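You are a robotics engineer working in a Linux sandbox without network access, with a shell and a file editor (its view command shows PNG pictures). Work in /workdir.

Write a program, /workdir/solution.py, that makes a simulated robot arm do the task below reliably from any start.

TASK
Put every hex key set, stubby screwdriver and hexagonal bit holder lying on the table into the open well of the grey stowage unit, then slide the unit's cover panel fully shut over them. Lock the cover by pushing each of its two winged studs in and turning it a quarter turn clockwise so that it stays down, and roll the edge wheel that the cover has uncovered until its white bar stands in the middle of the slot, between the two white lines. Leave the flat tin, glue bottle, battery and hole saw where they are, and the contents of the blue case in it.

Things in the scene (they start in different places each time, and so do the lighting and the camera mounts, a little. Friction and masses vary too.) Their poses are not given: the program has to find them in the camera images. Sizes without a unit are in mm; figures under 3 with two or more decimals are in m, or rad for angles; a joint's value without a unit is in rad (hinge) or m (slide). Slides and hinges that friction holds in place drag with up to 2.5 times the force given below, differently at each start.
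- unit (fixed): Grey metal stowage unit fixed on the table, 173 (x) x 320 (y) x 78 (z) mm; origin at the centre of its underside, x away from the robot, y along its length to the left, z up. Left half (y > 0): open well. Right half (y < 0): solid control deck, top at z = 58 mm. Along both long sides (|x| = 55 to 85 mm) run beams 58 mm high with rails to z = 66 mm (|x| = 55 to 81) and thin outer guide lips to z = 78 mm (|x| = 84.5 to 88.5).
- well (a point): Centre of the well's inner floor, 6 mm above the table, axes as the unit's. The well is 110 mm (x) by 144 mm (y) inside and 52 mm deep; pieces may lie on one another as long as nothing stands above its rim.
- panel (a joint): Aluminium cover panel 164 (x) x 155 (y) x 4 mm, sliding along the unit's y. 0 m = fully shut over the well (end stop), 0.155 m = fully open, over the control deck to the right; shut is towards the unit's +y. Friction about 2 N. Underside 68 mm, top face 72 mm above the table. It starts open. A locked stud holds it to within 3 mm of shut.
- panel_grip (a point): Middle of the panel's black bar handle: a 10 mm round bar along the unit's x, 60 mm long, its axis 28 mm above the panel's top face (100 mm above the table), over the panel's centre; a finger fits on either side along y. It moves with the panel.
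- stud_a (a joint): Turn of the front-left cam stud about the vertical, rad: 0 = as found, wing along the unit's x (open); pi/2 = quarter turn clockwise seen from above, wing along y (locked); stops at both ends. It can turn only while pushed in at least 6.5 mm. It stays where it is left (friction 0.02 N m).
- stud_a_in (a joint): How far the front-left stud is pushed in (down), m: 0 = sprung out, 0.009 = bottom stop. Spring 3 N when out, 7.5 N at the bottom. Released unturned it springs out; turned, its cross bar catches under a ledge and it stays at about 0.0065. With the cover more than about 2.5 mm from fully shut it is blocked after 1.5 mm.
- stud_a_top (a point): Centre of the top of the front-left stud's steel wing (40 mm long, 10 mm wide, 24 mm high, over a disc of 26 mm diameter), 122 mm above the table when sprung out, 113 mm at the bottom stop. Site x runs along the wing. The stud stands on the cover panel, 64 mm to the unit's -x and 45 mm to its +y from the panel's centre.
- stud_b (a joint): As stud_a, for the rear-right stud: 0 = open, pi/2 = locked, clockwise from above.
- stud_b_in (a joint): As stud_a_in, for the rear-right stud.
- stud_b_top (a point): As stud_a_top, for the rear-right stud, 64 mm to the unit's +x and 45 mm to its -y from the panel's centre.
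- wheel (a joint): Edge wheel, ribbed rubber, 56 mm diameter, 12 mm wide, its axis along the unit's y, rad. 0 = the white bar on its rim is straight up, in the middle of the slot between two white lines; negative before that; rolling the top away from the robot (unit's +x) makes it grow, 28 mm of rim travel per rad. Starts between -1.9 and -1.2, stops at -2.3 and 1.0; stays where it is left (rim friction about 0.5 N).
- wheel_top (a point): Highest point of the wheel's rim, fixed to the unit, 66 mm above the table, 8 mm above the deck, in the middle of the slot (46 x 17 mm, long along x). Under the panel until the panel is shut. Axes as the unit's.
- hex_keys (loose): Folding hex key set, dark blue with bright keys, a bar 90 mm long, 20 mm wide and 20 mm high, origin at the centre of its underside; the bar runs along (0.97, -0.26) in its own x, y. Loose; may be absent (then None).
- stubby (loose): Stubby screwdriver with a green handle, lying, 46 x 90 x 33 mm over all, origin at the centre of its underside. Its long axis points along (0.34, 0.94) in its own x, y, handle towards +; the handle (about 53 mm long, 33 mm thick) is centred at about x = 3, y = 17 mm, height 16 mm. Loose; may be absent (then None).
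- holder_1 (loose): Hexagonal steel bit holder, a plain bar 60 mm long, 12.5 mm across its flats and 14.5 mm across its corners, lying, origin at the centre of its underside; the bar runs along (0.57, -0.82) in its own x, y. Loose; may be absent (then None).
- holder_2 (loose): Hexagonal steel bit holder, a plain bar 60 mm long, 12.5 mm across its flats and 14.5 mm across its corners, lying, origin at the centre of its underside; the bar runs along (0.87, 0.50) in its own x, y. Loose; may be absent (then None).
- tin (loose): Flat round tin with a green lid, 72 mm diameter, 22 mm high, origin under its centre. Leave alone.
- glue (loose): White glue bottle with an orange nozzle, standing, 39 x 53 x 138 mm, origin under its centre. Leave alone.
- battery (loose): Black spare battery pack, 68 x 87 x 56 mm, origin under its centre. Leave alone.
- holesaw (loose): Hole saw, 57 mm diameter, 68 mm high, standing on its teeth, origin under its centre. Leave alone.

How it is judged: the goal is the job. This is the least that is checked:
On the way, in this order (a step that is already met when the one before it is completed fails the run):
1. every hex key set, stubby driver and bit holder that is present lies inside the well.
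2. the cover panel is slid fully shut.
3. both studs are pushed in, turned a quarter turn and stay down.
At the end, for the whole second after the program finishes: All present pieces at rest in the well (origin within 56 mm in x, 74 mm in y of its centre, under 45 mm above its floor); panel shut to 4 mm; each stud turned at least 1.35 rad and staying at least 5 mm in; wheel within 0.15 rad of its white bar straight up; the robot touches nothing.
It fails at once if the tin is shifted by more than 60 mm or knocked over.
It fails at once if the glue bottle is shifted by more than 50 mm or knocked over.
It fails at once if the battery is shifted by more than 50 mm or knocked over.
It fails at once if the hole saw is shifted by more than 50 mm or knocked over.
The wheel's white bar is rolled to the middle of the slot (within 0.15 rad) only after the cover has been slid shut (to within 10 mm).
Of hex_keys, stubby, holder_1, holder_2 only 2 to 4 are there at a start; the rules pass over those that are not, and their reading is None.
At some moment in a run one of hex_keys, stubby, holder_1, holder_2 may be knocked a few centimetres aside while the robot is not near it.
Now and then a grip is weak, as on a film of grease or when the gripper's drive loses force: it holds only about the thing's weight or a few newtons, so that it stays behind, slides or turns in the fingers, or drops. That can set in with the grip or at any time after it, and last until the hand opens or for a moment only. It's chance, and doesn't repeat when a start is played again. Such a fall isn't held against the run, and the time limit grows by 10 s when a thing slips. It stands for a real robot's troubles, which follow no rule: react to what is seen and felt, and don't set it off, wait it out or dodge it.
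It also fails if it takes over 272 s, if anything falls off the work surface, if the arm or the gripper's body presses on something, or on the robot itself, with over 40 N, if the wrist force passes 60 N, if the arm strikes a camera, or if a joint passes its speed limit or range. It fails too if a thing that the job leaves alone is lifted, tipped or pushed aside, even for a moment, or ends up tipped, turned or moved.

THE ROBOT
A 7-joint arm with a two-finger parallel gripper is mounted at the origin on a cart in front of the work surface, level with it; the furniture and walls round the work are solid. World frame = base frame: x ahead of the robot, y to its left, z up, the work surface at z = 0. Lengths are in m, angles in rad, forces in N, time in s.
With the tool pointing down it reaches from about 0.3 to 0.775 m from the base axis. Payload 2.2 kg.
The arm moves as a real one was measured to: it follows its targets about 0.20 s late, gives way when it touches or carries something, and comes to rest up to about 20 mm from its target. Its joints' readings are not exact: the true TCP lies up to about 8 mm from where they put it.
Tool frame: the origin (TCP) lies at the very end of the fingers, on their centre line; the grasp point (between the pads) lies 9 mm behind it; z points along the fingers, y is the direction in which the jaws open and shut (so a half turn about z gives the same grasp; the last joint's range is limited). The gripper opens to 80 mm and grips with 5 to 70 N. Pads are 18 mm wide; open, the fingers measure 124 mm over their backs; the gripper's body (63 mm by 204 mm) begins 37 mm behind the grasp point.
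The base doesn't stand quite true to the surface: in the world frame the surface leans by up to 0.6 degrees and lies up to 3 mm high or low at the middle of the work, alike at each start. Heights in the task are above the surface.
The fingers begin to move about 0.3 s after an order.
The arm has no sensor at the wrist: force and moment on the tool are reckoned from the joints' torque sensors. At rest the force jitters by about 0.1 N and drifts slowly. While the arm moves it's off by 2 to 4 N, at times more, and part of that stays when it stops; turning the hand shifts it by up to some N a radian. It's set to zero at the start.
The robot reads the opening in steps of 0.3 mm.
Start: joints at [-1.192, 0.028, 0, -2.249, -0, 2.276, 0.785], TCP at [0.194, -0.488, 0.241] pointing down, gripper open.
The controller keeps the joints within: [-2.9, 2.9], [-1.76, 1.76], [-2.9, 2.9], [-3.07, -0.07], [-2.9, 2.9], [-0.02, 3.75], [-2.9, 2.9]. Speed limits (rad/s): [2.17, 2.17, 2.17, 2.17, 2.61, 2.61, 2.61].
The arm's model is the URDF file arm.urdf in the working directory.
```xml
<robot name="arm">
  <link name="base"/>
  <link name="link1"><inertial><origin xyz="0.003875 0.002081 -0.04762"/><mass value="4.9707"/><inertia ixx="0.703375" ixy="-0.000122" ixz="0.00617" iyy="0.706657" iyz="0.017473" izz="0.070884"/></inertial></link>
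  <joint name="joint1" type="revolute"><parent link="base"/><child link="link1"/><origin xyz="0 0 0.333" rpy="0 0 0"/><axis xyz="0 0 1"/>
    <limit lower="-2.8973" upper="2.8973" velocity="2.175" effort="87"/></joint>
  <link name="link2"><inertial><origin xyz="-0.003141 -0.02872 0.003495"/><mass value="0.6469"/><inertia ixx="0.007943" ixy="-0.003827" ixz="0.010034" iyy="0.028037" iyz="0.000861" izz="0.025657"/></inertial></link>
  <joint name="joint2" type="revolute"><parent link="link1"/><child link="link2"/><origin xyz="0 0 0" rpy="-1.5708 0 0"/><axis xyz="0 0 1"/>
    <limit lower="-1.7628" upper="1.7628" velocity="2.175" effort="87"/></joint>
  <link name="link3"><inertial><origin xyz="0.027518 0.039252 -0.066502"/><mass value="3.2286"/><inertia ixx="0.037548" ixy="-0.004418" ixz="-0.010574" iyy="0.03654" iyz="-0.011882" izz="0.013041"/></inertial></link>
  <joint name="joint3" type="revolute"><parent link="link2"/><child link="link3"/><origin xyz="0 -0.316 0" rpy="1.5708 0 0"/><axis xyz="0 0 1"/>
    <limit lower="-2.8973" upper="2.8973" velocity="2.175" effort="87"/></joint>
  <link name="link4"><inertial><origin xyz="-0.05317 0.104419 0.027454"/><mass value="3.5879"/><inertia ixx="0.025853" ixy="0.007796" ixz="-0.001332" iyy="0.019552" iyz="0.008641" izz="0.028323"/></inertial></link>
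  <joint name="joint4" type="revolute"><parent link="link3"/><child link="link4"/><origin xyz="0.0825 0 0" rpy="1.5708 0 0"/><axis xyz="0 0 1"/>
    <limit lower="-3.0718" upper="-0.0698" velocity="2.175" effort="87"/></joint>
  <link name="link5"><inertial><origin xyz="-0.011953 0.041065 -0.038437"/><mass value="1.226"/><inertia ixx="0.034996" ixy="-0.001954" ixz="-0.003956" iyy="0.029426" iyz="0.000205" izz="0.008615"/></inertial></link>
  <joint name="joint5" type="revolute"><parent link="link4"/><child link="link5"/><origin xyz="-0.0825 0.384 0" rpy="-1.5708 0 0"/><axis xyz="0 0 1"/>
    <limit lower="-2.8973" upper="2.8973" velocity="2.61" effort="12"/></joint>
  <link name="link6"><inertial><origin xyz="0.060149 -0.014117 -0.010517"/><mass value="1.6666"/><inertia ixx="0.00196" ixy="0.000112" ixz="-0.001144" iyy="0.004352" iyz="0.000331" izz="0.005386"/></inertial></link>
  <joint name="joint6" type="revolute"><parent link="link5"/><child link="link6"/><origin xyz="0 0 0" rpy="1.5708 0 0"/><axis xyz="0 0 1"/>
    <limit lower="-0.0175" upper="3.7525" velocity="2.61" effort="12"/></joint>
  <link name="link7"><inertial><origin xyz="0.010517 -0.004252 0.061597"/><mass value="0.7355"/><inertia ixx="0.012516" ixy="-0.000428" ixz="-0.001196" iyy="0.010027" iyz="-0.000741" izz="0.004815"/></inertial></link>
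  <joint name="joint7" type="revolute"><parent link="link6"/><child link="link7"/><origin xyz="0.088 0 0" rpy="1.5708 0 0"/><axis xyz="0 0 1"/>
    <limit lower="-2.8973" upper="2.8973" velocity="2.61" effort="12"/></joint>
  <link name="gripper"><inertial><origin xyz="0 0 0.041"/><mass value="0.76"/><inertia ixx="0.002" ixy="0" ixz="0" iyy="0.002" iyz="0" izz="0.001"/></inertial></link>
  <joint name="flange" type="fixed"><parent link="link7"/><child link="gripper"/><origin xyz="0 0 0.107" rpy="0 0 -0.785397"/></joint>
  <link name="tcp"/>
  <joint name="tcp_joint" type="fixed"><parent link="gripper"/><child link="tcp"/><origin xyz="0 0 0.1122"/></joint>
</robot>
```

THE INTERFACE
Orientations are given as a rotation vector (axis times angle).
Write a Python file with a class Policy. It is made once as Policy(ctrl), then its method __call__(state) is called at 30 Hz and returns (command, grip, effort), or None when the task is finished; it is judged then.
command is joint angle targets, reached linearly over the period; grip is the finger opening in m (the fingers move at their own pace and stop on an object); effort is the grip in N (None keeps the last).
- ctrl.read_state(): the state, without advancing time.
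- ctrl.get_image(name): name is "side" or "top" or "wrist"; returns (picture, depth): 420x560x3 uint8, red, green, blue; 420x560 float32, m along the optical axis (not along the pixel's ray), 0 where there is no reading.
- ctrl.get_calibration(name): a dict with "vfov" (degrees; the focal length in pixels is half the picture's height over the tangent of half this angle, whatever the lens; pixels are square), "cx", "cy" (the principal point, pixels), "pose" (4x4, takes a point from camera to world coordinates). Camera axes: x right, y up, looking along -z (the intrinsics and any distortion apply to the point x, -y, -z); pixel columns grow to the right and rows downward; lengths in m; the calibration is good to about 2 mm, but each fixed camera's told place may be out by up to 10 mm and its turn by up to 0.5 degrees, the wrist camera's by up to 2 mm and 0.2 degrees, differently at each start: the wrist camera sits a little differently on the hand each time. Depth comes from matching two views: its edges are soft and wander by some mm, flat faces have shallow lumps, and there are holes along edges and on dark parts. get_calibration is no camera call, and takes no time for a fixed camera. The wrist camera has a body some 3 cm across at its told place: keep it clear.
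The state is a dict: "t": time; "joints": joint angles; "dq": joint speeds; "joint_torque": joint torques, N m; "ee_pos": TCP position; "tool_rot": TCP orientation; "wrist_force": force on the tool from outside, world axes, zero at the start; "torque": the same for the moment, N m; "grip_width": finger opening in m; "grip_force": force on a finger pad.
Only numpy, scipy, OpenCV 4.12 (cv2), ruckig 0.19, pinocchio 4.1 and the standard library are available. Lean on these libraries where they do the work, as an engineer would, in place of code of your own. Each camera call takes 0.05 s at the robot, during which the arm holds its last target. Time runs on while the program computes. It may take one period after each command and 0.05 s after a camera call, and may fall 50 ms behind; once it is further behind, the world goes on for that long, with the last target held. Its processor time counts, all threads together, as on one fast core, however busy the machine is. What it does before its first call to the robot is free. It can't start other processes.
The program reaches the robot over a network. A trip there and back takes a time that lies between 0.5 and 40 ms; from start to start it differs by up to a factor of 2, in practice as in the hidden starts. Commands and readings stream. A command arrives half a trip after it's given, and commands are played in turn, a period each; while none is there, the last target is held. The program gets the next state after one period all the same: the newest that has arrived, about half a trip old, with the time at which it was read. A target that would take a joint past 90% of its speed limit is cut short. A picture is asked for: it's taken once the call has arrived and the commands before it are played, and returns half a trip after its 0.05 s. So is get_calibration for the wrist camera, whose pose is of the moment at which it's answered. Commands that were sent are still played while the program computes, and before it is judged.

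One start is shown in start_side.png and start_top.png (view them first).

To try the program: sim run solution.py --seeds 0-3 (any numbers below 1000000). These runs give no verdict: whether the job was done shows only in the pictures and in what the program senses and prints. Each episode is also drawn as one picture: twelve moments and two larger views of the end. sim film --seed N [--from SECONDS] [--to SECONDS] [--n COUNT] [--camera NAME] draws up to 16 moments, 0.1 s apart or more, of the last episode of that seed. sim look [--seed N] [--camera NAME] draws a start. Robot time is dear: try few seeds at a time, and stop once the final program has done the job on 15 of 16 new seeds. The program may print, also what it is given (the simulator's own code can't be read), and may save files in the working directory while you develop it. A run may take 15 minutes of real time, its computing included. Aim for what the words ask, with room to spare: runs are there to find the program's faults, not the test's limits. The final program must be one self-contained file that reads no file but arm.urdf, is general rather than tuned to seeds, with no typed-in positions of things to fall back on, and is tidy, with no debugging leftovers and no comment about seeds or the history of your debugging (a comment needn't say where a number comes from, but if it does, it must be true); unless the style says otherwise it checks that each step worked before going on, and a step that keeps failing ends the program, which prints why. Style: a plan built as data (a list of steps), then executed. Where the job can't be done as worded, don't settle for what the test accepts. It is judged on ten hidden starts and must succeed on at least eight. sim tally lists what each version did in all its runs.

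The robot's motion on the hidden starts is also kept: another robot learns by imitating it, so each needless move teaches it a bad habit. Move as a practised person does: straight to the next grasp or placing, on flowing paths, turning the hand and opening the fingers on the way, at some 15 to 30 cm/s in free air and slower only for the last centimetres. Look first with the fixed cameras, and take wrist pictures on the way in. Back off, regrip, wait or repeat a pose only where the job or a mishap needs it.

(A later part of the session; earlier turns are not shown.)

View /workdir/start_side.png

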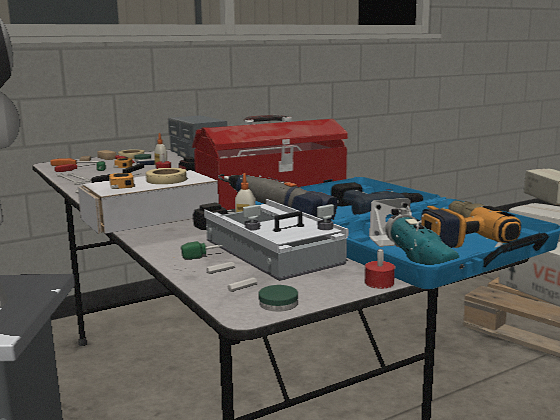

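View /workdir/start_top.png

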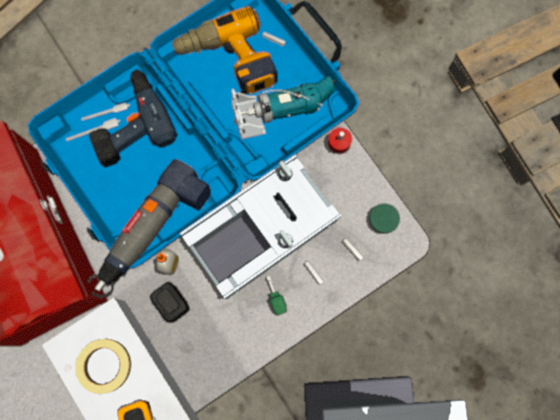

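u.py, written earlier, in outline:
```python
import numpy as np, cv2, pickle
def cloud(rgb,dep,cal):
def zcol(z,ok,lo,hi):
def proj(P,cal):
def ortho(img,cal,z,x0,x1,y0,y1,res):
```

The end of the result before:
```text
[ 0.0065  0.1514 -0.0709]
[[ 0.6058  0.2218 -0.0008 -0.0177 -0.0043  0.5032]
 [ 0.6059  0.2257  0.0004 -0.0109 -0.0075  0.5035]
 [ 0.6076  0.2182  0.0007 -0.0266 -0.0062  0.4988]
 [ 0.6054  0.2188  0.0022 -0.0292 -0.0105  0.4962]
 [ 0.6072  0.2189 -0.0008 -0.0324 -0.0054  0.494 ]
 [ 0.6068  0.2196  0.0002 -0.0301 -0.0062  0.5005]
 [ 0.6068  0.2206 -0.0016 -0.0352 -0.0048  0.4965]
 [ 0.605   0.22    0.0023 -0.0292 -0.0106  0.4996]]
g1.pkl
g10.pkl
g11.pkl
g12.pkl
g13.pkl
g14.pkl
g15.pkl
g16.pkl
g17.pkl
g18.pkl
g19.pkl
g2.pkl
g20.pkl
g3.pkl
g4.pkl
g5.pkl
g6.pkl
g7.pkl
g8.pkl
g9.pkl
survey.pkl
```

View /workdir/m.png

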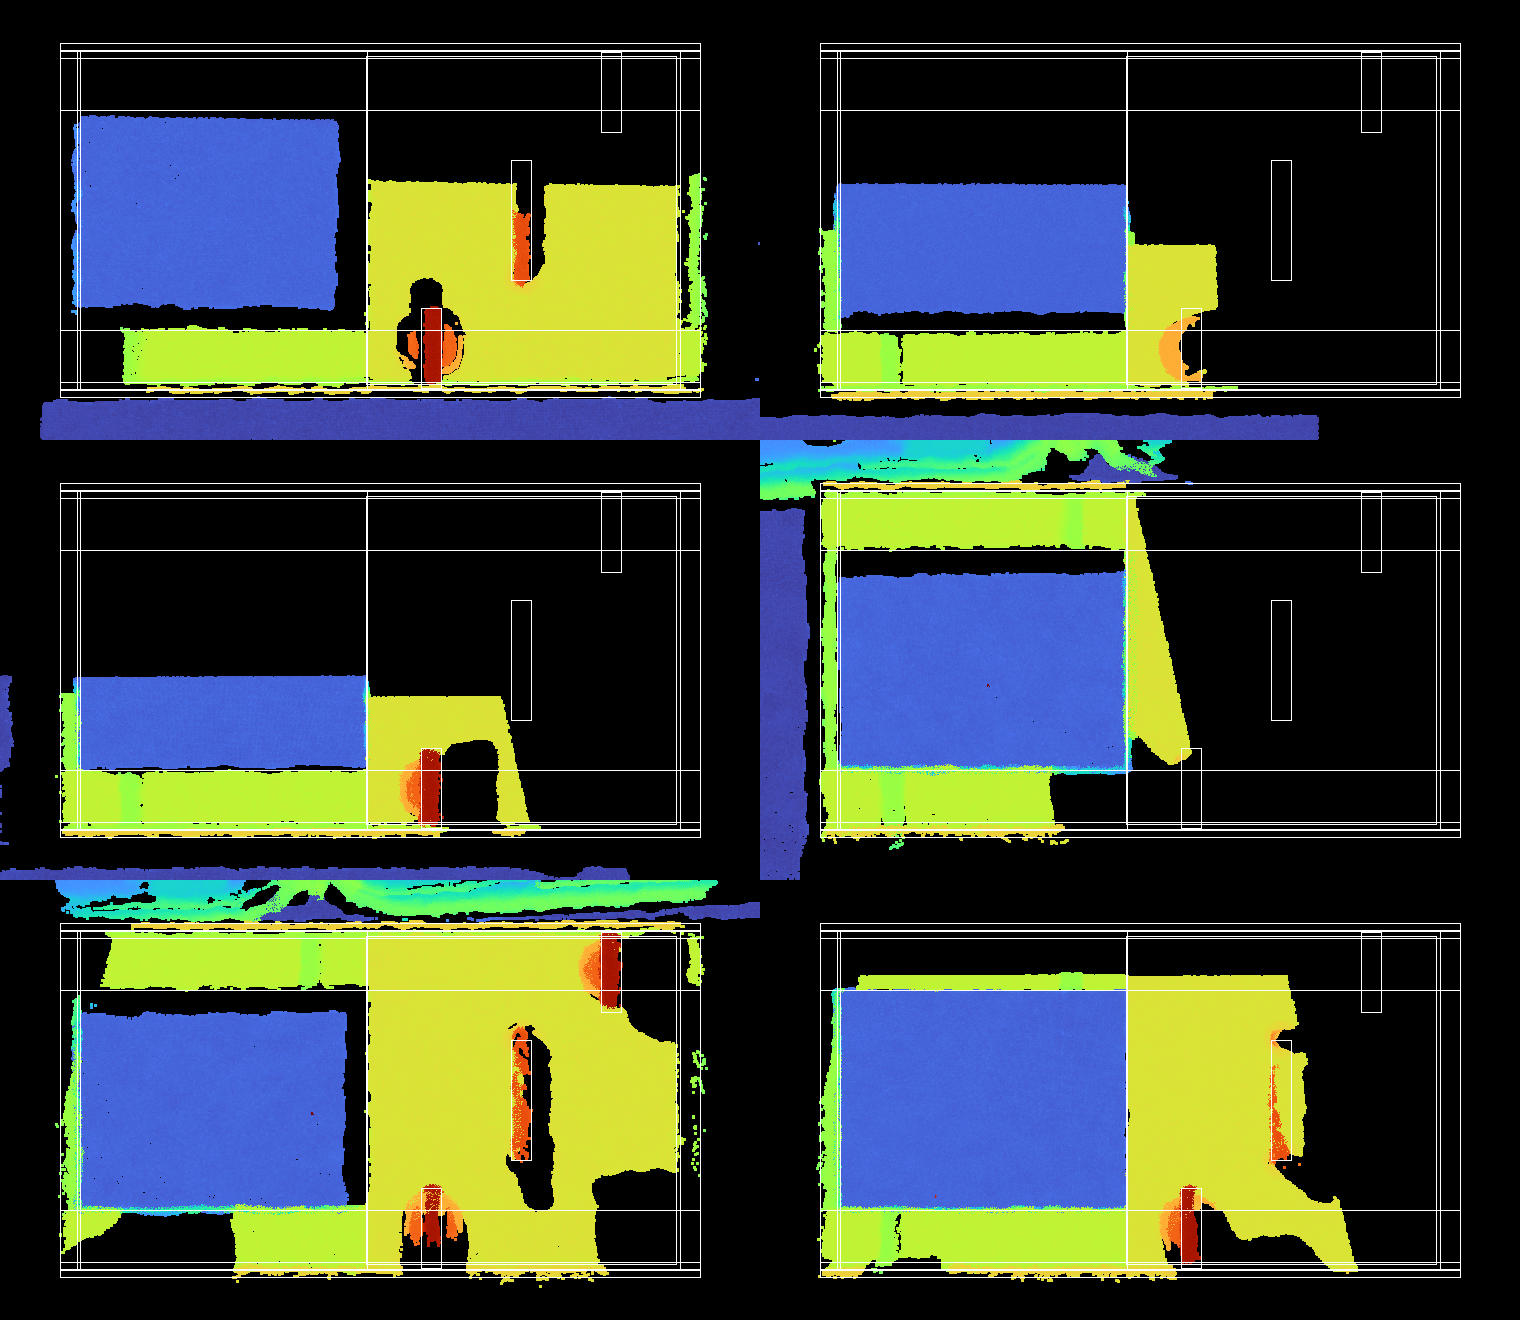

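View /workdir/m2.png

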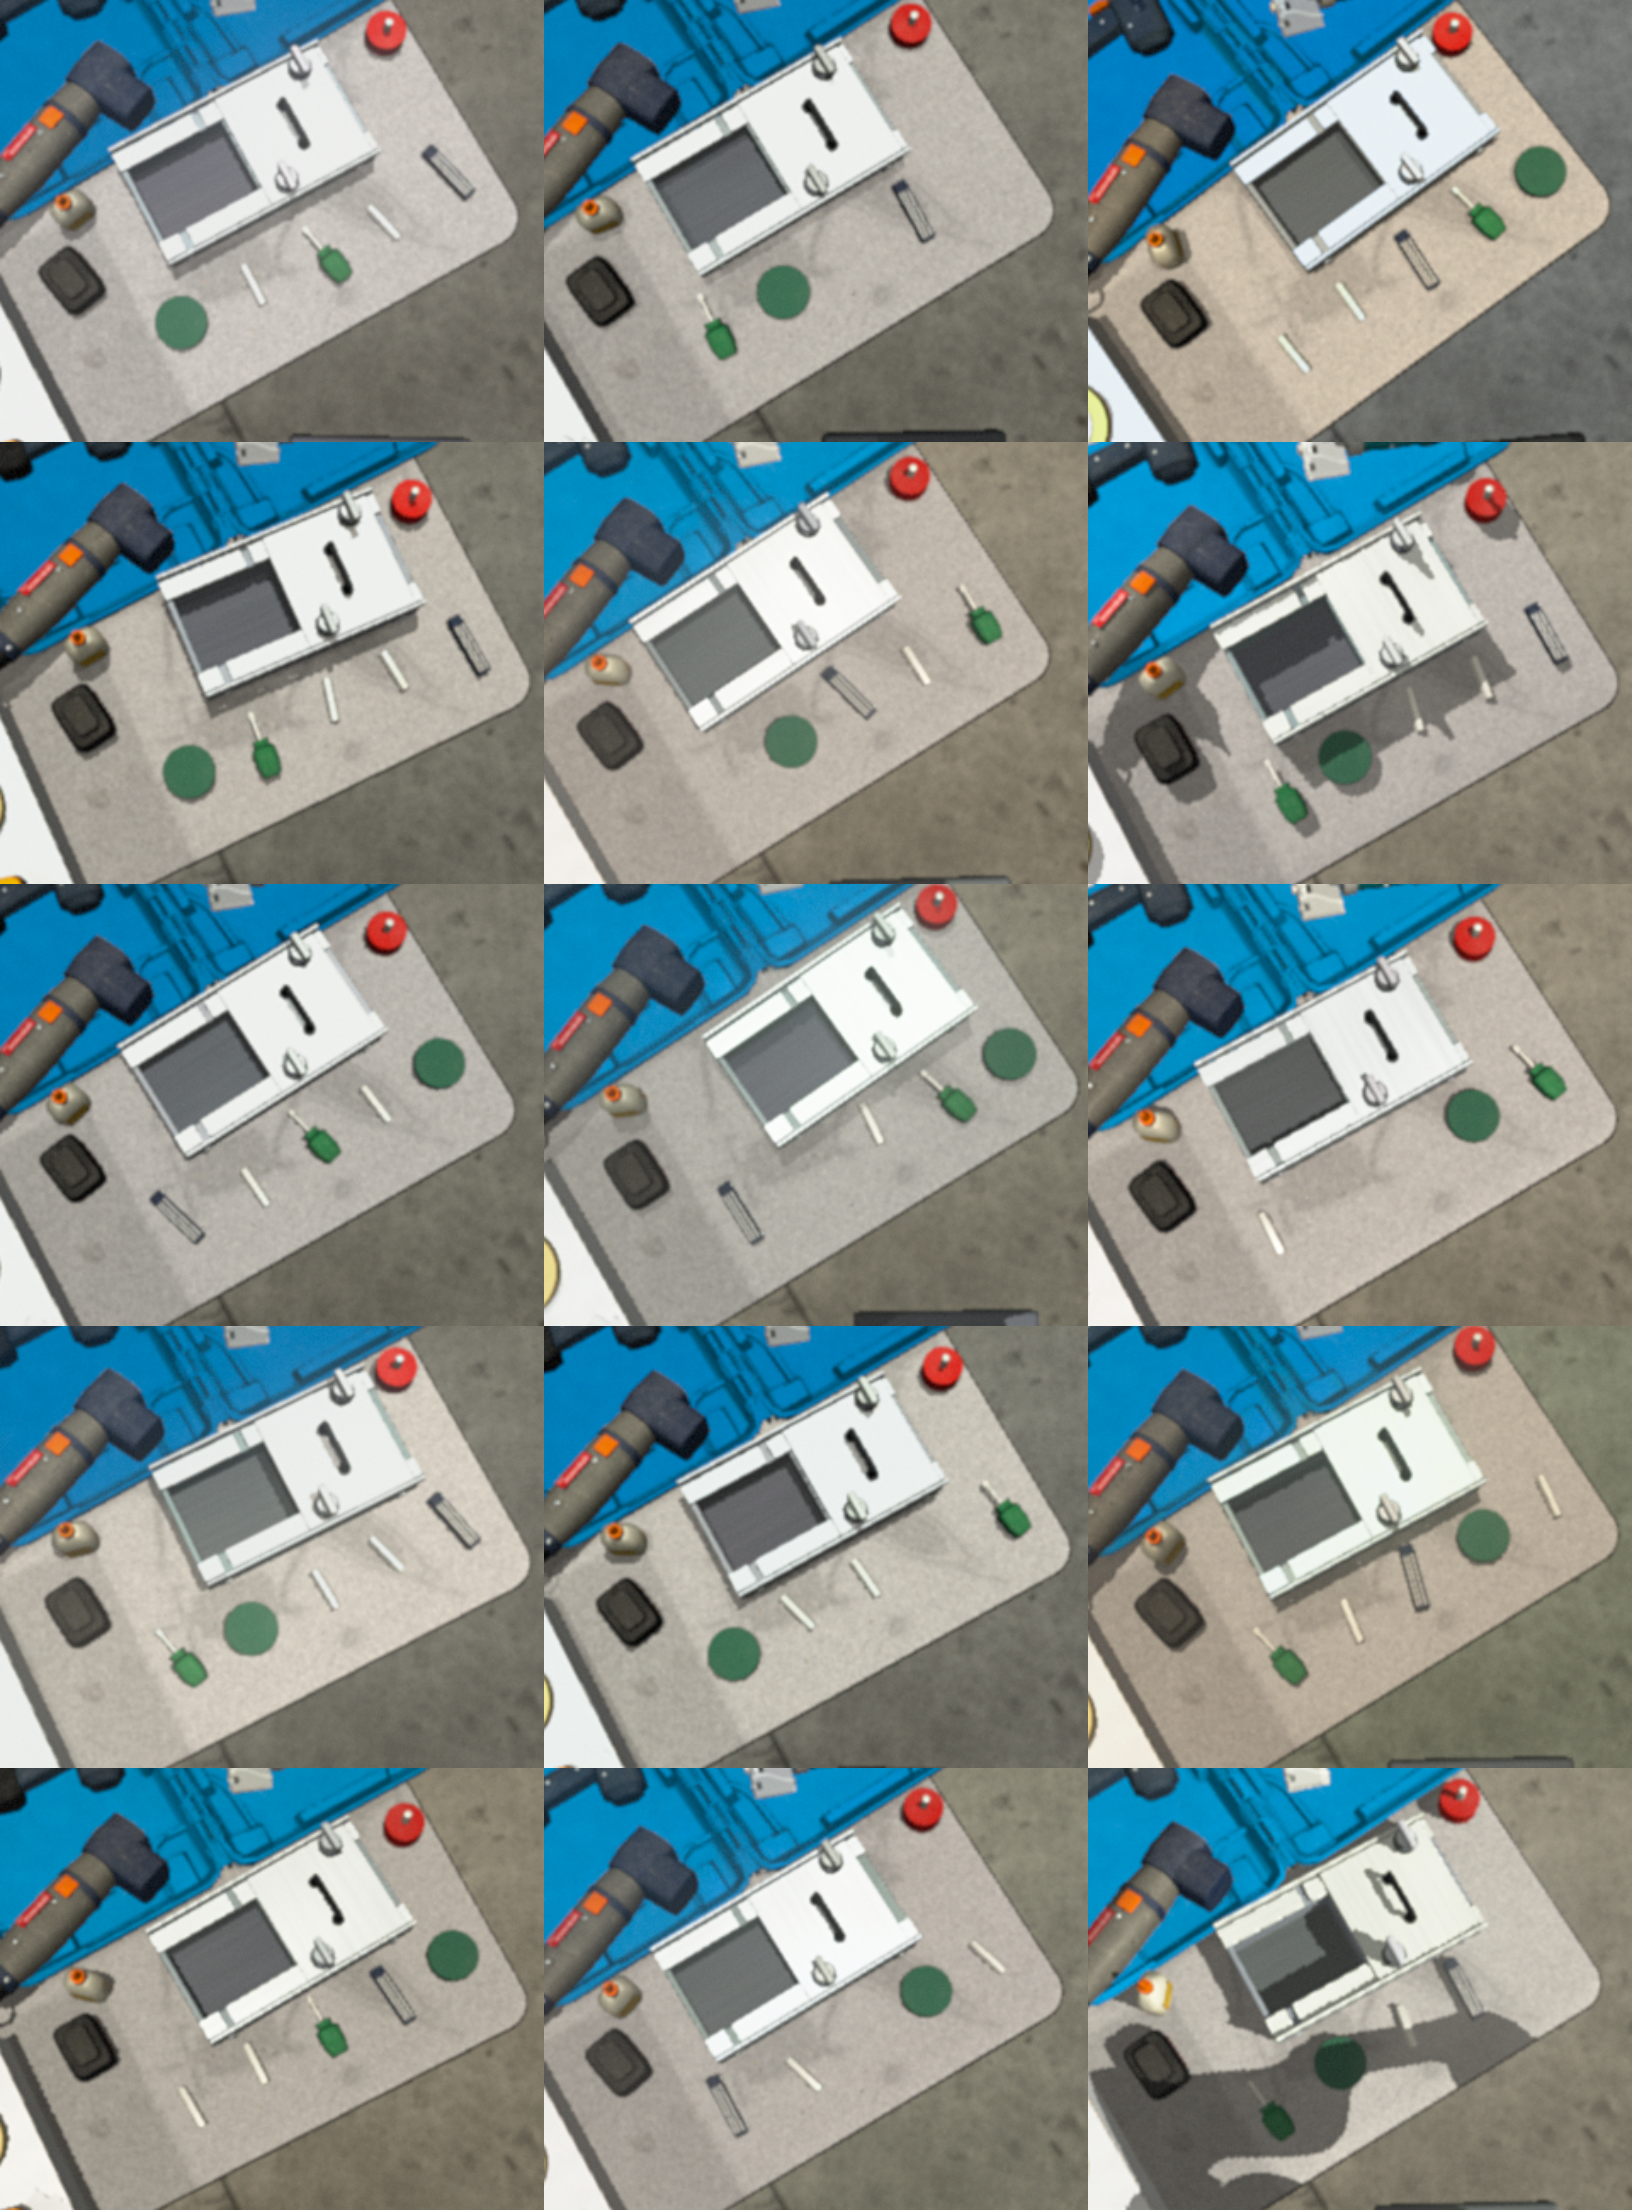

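```bash
cd /workdir; cat > t.py <<'E'
from u import *
o=[]
c,s_=np.cos(.5),np.sin(.5)
for s in range(1,21):
    d=pickle.load(open(f'd/g{s}.pkl','rb'));row=[]
    for n in ('side',):
        r,dep,cal=d[n];P=cloud(r,dep,cal);ok=dep>0
        Q=P[ok]-[.606,.22,0];L=np.c_[Q[:,0]*c+Q[:,1]*s_,-Q[:,0]*s_+Q[:,1]*c,Q[:,2]]
        m=(L[:,0]<-.11)&(L[:,0]>-.22)&(abs(L[:,1])<.25)&(abs(L[:,2])<.04);A=np.c_[L[:,:2],np.ones(len(L))]
        for i in range(5):
            w=np.linalg.lstsq(A[m],L[m,2])[0];e=L[:,2]-A@w;m&=abs(e)<max(.003,2*e[m].std())
        Z=np.zeros((420,560));Z[ok]=e
        row.append(cv2.resize(np.hstack([r[200:340,130:350,::-1],zcol(Z,ok,-.005,.02)[200:340,130:350]]),None,fx=1.4,fy=1.4))
    o.append(np.hstack(row))
o.append(o[0]*0)
cv2.imwrite('m.png',np.vstack([np.hstack(o[i:i+3]) for i in range(0,21,3)]))
E
python3 t.py
```

View /workdir/m.png

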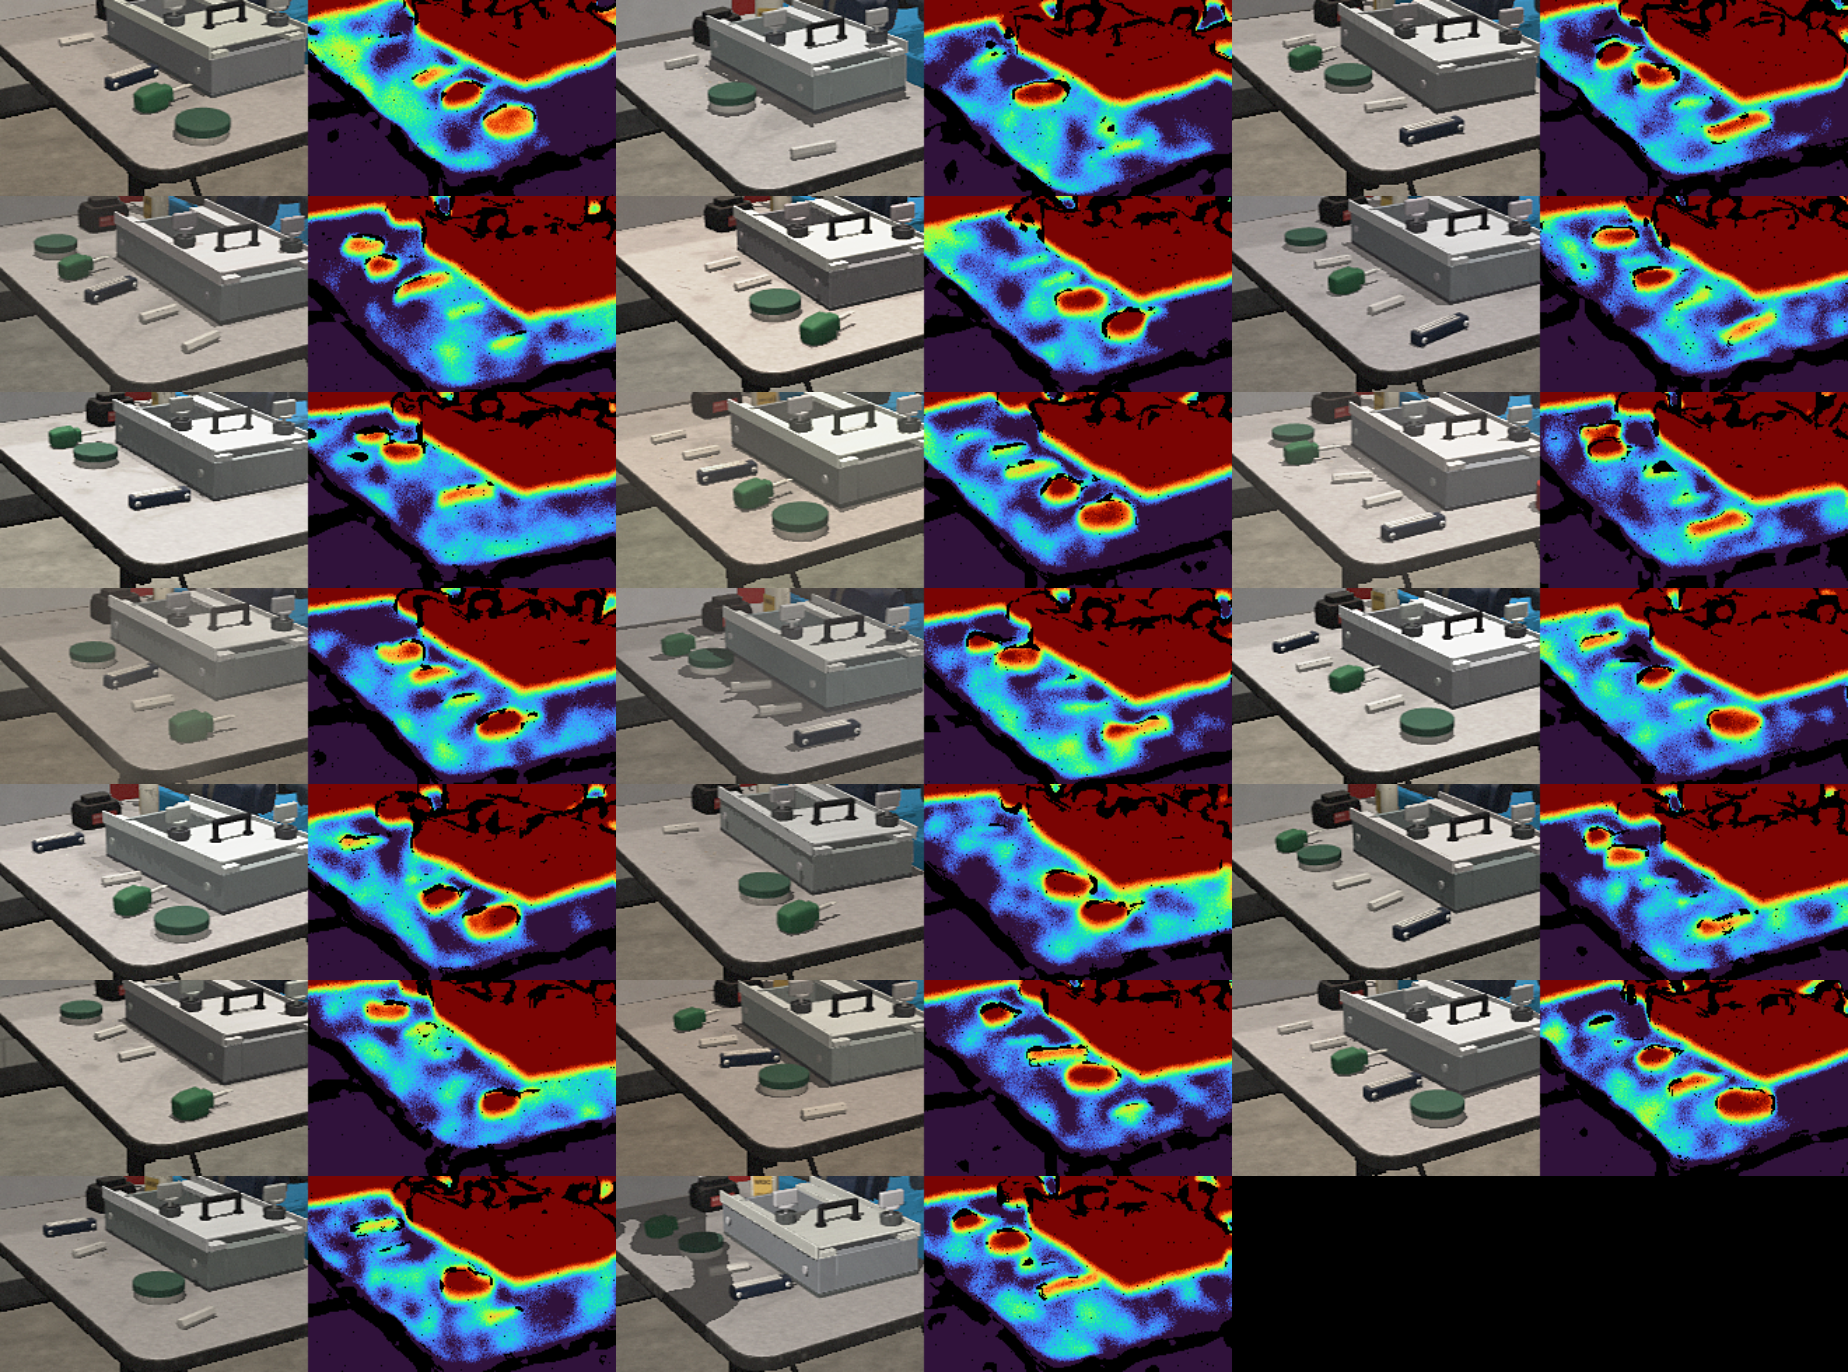

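```bash
cd /workdir; cat > part_arm.py <<'E'
"""Stow the loose pieces in the unit's well, shut and lock the cover, centre the wheel.

The top camera gives a first map of the table; wrist pictures taken on the way refine it.
Targets are planned in the unit's frame as poses (x, y, z, yaw, lean), where a positive
lean swings the fingertips ahead of the hand. Units are m, rad, N and s.
"""
from collections import deque, namedtuple
from dataclasses import dataclass

import cv2
import numpy as np
import pinocchio as pin
import ruckig
from scipy import ndimage
from scipy.spatial.transform import Rotation

cv2.setNumThreads(1)

PERIOD = 1 / 30


class Failed(Exception):
    """A step did not do what it should."""


def hand_rotation(yaw, lean, roll=0.0):
    """Tool orientation(s); all zero is pointing down with the camera towards +x."""
    angles = np.stack(np.broadcast_arrays(yaw, -lean, np.pi + roll), -1)
    return Rotation.from_euler("ZYX", angles).as_matrix()


def hand_angles(rotation):
    yaw, pitch, roll = Rotation.from_matrix(rotation).as_euler("ZYX")
    return np.array([yaw, -pitch, roll % (2 * np.pi) - np.pi])


def heading(angle):
    return np.array([np.cos(angle), np.sin(angle)])


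def half_turn(angle):
    """The same line direction, within a quarter turn of zero."""
    return (angle + np.pi / 2) % np.pi - np.pi / 2


# ---------------------------------------------------------------------------- motion

class Stroke:
    """A jerk-limited straight change of pose. Overlapping strokes add up to a flowing path."""

    TURN_RADIUS = 0.2  # a turn of 1 rad takes as long as a move of this length

    def __init__(self, change, speed, start=0.0):
        self.change, self.start = np.asarray(change, float), start
        length = max(np.linalg.norm(self.change[:3]),
                     self.TURN_RADIUS * np.linalg.norm(self.change[3:]), 1e-5)
        request, profile = ruckig.InputParameter(1), ruckig.Trajectory(1)
        request.target_position = [length]
        request.max_velocity, request.max_acceleration, request.max_jerk = [speed], [1.0], [5.0]
        ruckig.Ruckig(1).calculate(request, profile)
        self.duration = profile.duration
        self.times = np.linspace(0, self.duration, int(self.duration * 100) + 3)
        self.shares = np.array([profile.at_time(t)[0][0] for t in self.times]) / length

    @property
    def end(self):
        return self.start + self.duration

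    def at(self, t):
        return np.interp(t - self.start, self.times, self.shares) * self.change

    def time_to(self, share):
        return np.interp(share, self.shares, self.times)


class Arm:
    """Follows a sum of strokes in the world, as poses (x, y, z, yaw, lean, roll).

    The joint targets act through a soft spring and damper against dry friction, so each
    target is moved off the wanted posture by the stretch that yields the torque needed.
    """

    # Fitted to a recording of the arm following free-air moves.
    DELAY = 0.11
    JOINT_SPRING = np.diag([40.0, 30, 50, 25, 35, 25, 10])
    JOINT_DAMPER = np.diag([5.3, 7.0, 5.0, 6.1, 3.5, 2.5, 1.3])
    HAND_SPRING = np.diag([360.0] * 3 + [16.0] * 3)
    HAND_DAMPER = np.diag([32.0] * 3 + [2.1] * 3)
    FRICTION = np.array([0.77, 1.13, 0.8, 0.77, 0.84, 0.67, 0.38])
    TORQUE_BIAS = np.array([0.0, -0.43, 0.0, 0.18, 0.09, 0.2, 0.0])
    SAG = 2.7

    MOVING = [0, 1, 3, 4, 5, 6]  # the third joint stays put, which keeps the elbow up

    def __init__(self):
        self.model = pin.buildModelFromUrdf("arm.urdf")
        self.data = self.model.createData()
        self.tcp, self.flange = self.model.getFrameId("tcp"), self.model.getFrameId("gripper")
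        self.lower = self.model.lowerPositionLimit + 0.03
        self.upper = self.model.upperPositionLimit - 0.03
        self.strokes, self.clock, self.state = [], 0.0, None
        self.trim = np.zeros(7)
        self.push = np.zeros(3)  # force to exert; the position along it is left to give way
        self.pushing = np.zeros(3)
        self.opening, self.effort = 0.08, 20.0

    def update(self, state):
        if self.state is None:
            self.posture = np.array(state["joints"], float)
            self.origin = np.r_[state["ee_pos"],
                                hand_angles(Rotation.from_rotvec(state["tool_rot"]).as_matrix())]
        else:
            self.clock += np.clip(state["t"] - self.state["t"], PERIOD / 2, 0.14)
        self.state = state
        for stroke in [s for s in self.strokes if s.end < self.clock - 0.1]:
            self.origin = self.origin + stroke.change
            self.strokes.remove(stroke)

    def pose_at(self, t):
        return self.origin + sum(s.at(t) for s in self.strokes)

    @property
    def goal(self):
        return self.pose_at(np.inf)

    @property
    def soonest(self):
        """The earliest time on the path that a command can still act on."""
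        return self.clock + self.DELAY + PERIOD

    @property
    def end(self):
        return max([s.end for s in self.strokes], default=-np.inf)

    def move(self, goal, speed, overlap=0.0):
        """Add a stroke to goal, starting this long before the path so far ends."""
        self.strokes.append(Stroke(goal - self.goal, speed, max(self.soonest, self.end - overlap)))

    def stop(self):
        """Drop what is left of the path and brake."""
        t = self.soonest
        pose = self.pose_at(t)
        coast = (self.pose_at(t + PERIOD) - pose) / PERIOD * 0.1
        for stroke in self.strokes:
            stroke.shares = np.minimum(stroke.shares, np.interp(t - stroke.start, stroke.times, stroke.shares))
            share = stroke.shares[-1]
            stroke.change, stroke.shares = stroke.change * share, stroke.shares / max(share, 1e-9)
            stroke.duration = min(stroke.duration, t - stroke.start)
        brake = Stroke(coast, 1.0, t)
        brake.duration, brake.times = 0.2, np.linspace(0, 0.2, 11)
        brake.shares = 1 - (1 - brake.times / 0.2) ** 2
        self.strokes.append(brake)

    def solve(self, pose):
        """Joint angles for a pose, from the present posture."""
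        q, wanted = self.posture.copy(), hand_rotation(*pose[3:])
        for _ in range(20):
            jacobian = pin.computeFrameJacobian(self.model, self.data, q, self.tcp, pin.LOCAL_WORLD_ALIGNED)
            place = pin.updateFramePlacement(self.model, self.data, self.tcp)
            error = np.r_[pose[:3] - place.translation, pin.log3(wanted @ place.rotation.T)]
            if np.abs(error).max() < 1e-6:
                break
            moving = jacobian[:, self.MOVING]
            q[self.MOVING] += np.clip(np.linalg.solve(moving.T @ moving + 1e-6 * np.eye(6), moving.T @ error), -0.5, 0.5)
        return np.clip(q, self.lower, self.upper)

    def command(self, ahead=0.0):
        """Joint targets for this period."""
        q, t = self.state["joints"], self.clock + self.DELAY + ahead
        self.posture = self.solve(self.pose_at(self.clock))
        before, wanted, after = (self.solve(self.pose_at(t + k * PERIOD)) for k in (-1, 0, 1))
        speed, acceleration = (after - before) / (2 * PERIOD), (after - 2 * wanted + before) / PERIOD ** 2

        flange, tcp = (pin.computeFrameJacobian(self.model, self.data, q, frame, pin.LOCAL_WORLD_ALIGNED).copy()
                       for frame in (self.flange, self.tcp))
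        spring = self.JOINT_SPRING + flange.T @ self.HAND_SPRING @ flange
        damper = self.JOINT_DAMPER + flange.T @ self.HAND_DAMPER @ flange
        inertia = (pin.rnea(self.model, self.data, wanted, speed, acceleration).copy()
                   - pin.computeGeneralizedGravity(self.model, self.data, wanted))

        self.pushing += np.clip(self.push - self.pushing, -1.5, 1.5)
        error = self.posture - q
        if self.pushing.any():
            along = self.pushing / np.linalg.norm(self.pushing)
            error -= np.linalg.pinv(tcp)[:, :3] @ along * (along @ tcp[:3] @ error)
        else:
            self.trim = np.clip(self.trim + KI * PERIOD * spring @ np.clip(error, -0.004, 0.004),
                                -TM * self.FRICTION, TM * self.FRICTION)
        torque = (inertia + damper @ speed + self.TORQUE_BIAS + self.SAG * flange[2]
                  + FC * self.FRICTION * np.tanh(speed / V0 + error / E0)
                  + KP * spring @ np.clip(error, -0.04, 0.04) + self.trim + tcp[:3].T @ self.pushing)
        return np.clip(wanted + np.linalg.solve(spring, torque), self.lower, self.upper)
E
cat > plant.py <<'E'
import numpy as np, pinocchio as pin, part_arm as A, sys
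from u import plot
from scipy.spatial.transform import Rotation as R
def sim(delay=.11,fs=1.,pl=False):
    a=A.Arm();m=a.model;D=m.createData()
    a.posture=np.array([.3,.3,0,-2.,0,2.3,.6]);q=a.solve(np.array([.5,.1,.15,.5,.2,0]));v=np.zeros(7)
    ts=[-1,0];cs=[q.copy(),q.copy()];log=[];fr=A.Arm.FRICTION*fs;rng=np.random.default_rng(0);bias=A.Arm.TORQUE_BIAS+rng.normal(0,.08,7)
    goals=[[.5,.1,.01,.5,.2,0],[.5,.1,.12,.5,.2,0],[.57,.29,.12,.5,0,0],[.57,.29,.03,.5,0,0],[.57,.29,.14,.5,0,0],[.65,.3,.11,.5,0,0],[.65,.3,.11,-1.07,0,0],[.67,.31,.11,-1.07,0,0],[.673,.312,.11,-1.07,0,0]];ends=[]
    for k in range(int(16*30)):
        t=k/30;pin.framesForwardKinematics(m,D,q);T=D.oMf[a.tcp]
        a.update(dict(t=t,joints=q.copy(),ee_pos=T.translation.copy(),tool_rot=R.from_matrix(T.rotation).as_rotvec()))
        if a.end<a.clock-.5 or not a.strokes and (not ends or t>ends[-1]+.5):
            if goals: g=np.array(goals.pop(0));a.move(g,.28 if len(goals)>1 else .04);ends.append(a.end)
        c=a.command();ts.append(t+1e-6+1/30);cs.append(c);log.append((t,T.translation-a.pose_at(t)[:3],c-a.posture,v.copy()))
        J=pin.computeFrameJacobian(m,D,q,a.flange,pin.LOCAL_WORLD_ALIGNED);K=a.JOINT_SPRING+J.T@a.HAND_SPRING@J;B=a.JOINT_DAMPER+J.T@a.HAND_DAMPER@J
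        M=pin.crba(m,D,q)+.07*np.eye(7);h=1/300;W=M+h*B;C=np.array(cs[-10:])
        for i in range(10):
            cd=np.array([np.interp(t+i*h-delay+1/30,ts[-10:],C[:,j]) for j in range(7)])
            b=M@v+h*(K@(cd-q)-bias-2.7*J[2])
            for it in range(6):
                for j in range(7):
                    r=b[j]-W[j]@v+W[j,j]*v[j];v[j]=np.sign(r)*max(abs(r)-h*fr[j],0)/W[j,j]
            q=q+h*v
    t=np.array([l[0] for l in log]);e=np.array([l[1] for l in log])*1e3;n=np.linalg.norm(e,axis=1);dc=np.array([l[2] for l in log])
    if pl: plot(t,[('e',e),('dc',dc),('v',[l[3] for l in log])],'m.png')
    return 'max %.1f rms %.2f end %.2f end+.3 %.2f rough %.4f'%(n.max(),np.sqrt((n**2).mean()),np.mean(np.interp(ends,t,n)),np.mean(np.interp(np.array(ends)+.3,t,n)),np.abs(np.diff(dc,2,axis=0)).mean())
if __name__=='__main__':
  for P in [(.9,.02,.004,.5,2,.4),(.9,.02,.008,.5,2,.4),(.9,.02,.008,1,3,.4),(.9,.01,.008,.5,2,.4),(1,.01,.015,.5,3,.4),(.9,.01,.004,.3,0,.4),(.9,.02,.002,.3,1,.3)]:
    A.FC,A.V0,A.E0,A.KP,A.KI,A.TM=P
    print(P,sim(),'|',sim(.14,.85),'|',sim(.09,1.15))
E
python3 plant.py
```

```text
(0.9, 0.02, 0.004, 0.5, 2, 0.4) max 3.3 rms 1.26 end 1.43 end+.3 1.04 rough 0.0011 | max 9.6 rms 3.23 end 3.28 end+.3 1.53 rough 0.0013 | max 4.0 rms 1.37 end 1.27 end+.3 1.07 rough 0.0010
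(0.9, 0.02, 0.008, 0.5, 2, 0.4) max 3.2 rms 1.42 end 1.52 end+.3 1.39 rough 0.0010 | max 9.4 rms 3.22 end 3.16 end+.3 1.42 rough 0.0012 | max 4.4 rms 1.42 end 1.35 end+.3 1.28 rough 0.0009
(0.9, 0.02, 0.008, 1, 3, 0.4) max 3.8 rms 1.43 end 1.87 end+.3 1.05 rough 0.0011 | max 11.4 rms 4.53 end 4.57 end+.3 3.83 rough 0.0016 | max 3.7 rms 1.20 end 1.19 end+.3 0.86 rough 0.0009
(0.9, 0.01, 0.008, 0.5, 2, 0.4) max 3.2 rms 1.41 end 1.55 end+.3 1.40 rough 0.0012 | max 9.4 rms 3.20 end 3.22 end+.3 1.35 rough 0.0012 | max 4.3 rms 1.38 end 1.28 end+.3 1.23 rough 0.0010
(1, 0.01, 0.015, 0.5, 3, 0.4) max 3.5 rms 1.55 end 1.72 end+.3 1.58 rough 0.0012 | max 9.1 rms 3.21 end 3.81 end+.3 1.51 rough 0.0013 | max 4.5 rms 1.36 end 1.26 end+.3 1.20 rough 0.0011
(0.9, 0.01, 0.004, 0.3, 0, 0.4) max 3.8 rms 1.21 end 0.83 end+.3 0.82 rough 0.0011 | max 9.8 rms 3.18 end 2.17 end+.3 1.02 rough 0.0013 | max 4.6 rms 1.51 end 1.01 end+.3 0.98 rough 0.0010
(0.9, 0.02, 0.002, 0.3, 1, 0.3) max 3.7 rms 1.19 end 1.06 end+.3 0.83 rough 0.0011 | max 9.9 rms 3.16 end 2.46 end+.3 0.93 rough 0.0014 | max 4.2 rms 1.43 end 1.18 end+.3 1.05 rough 0.0010
```

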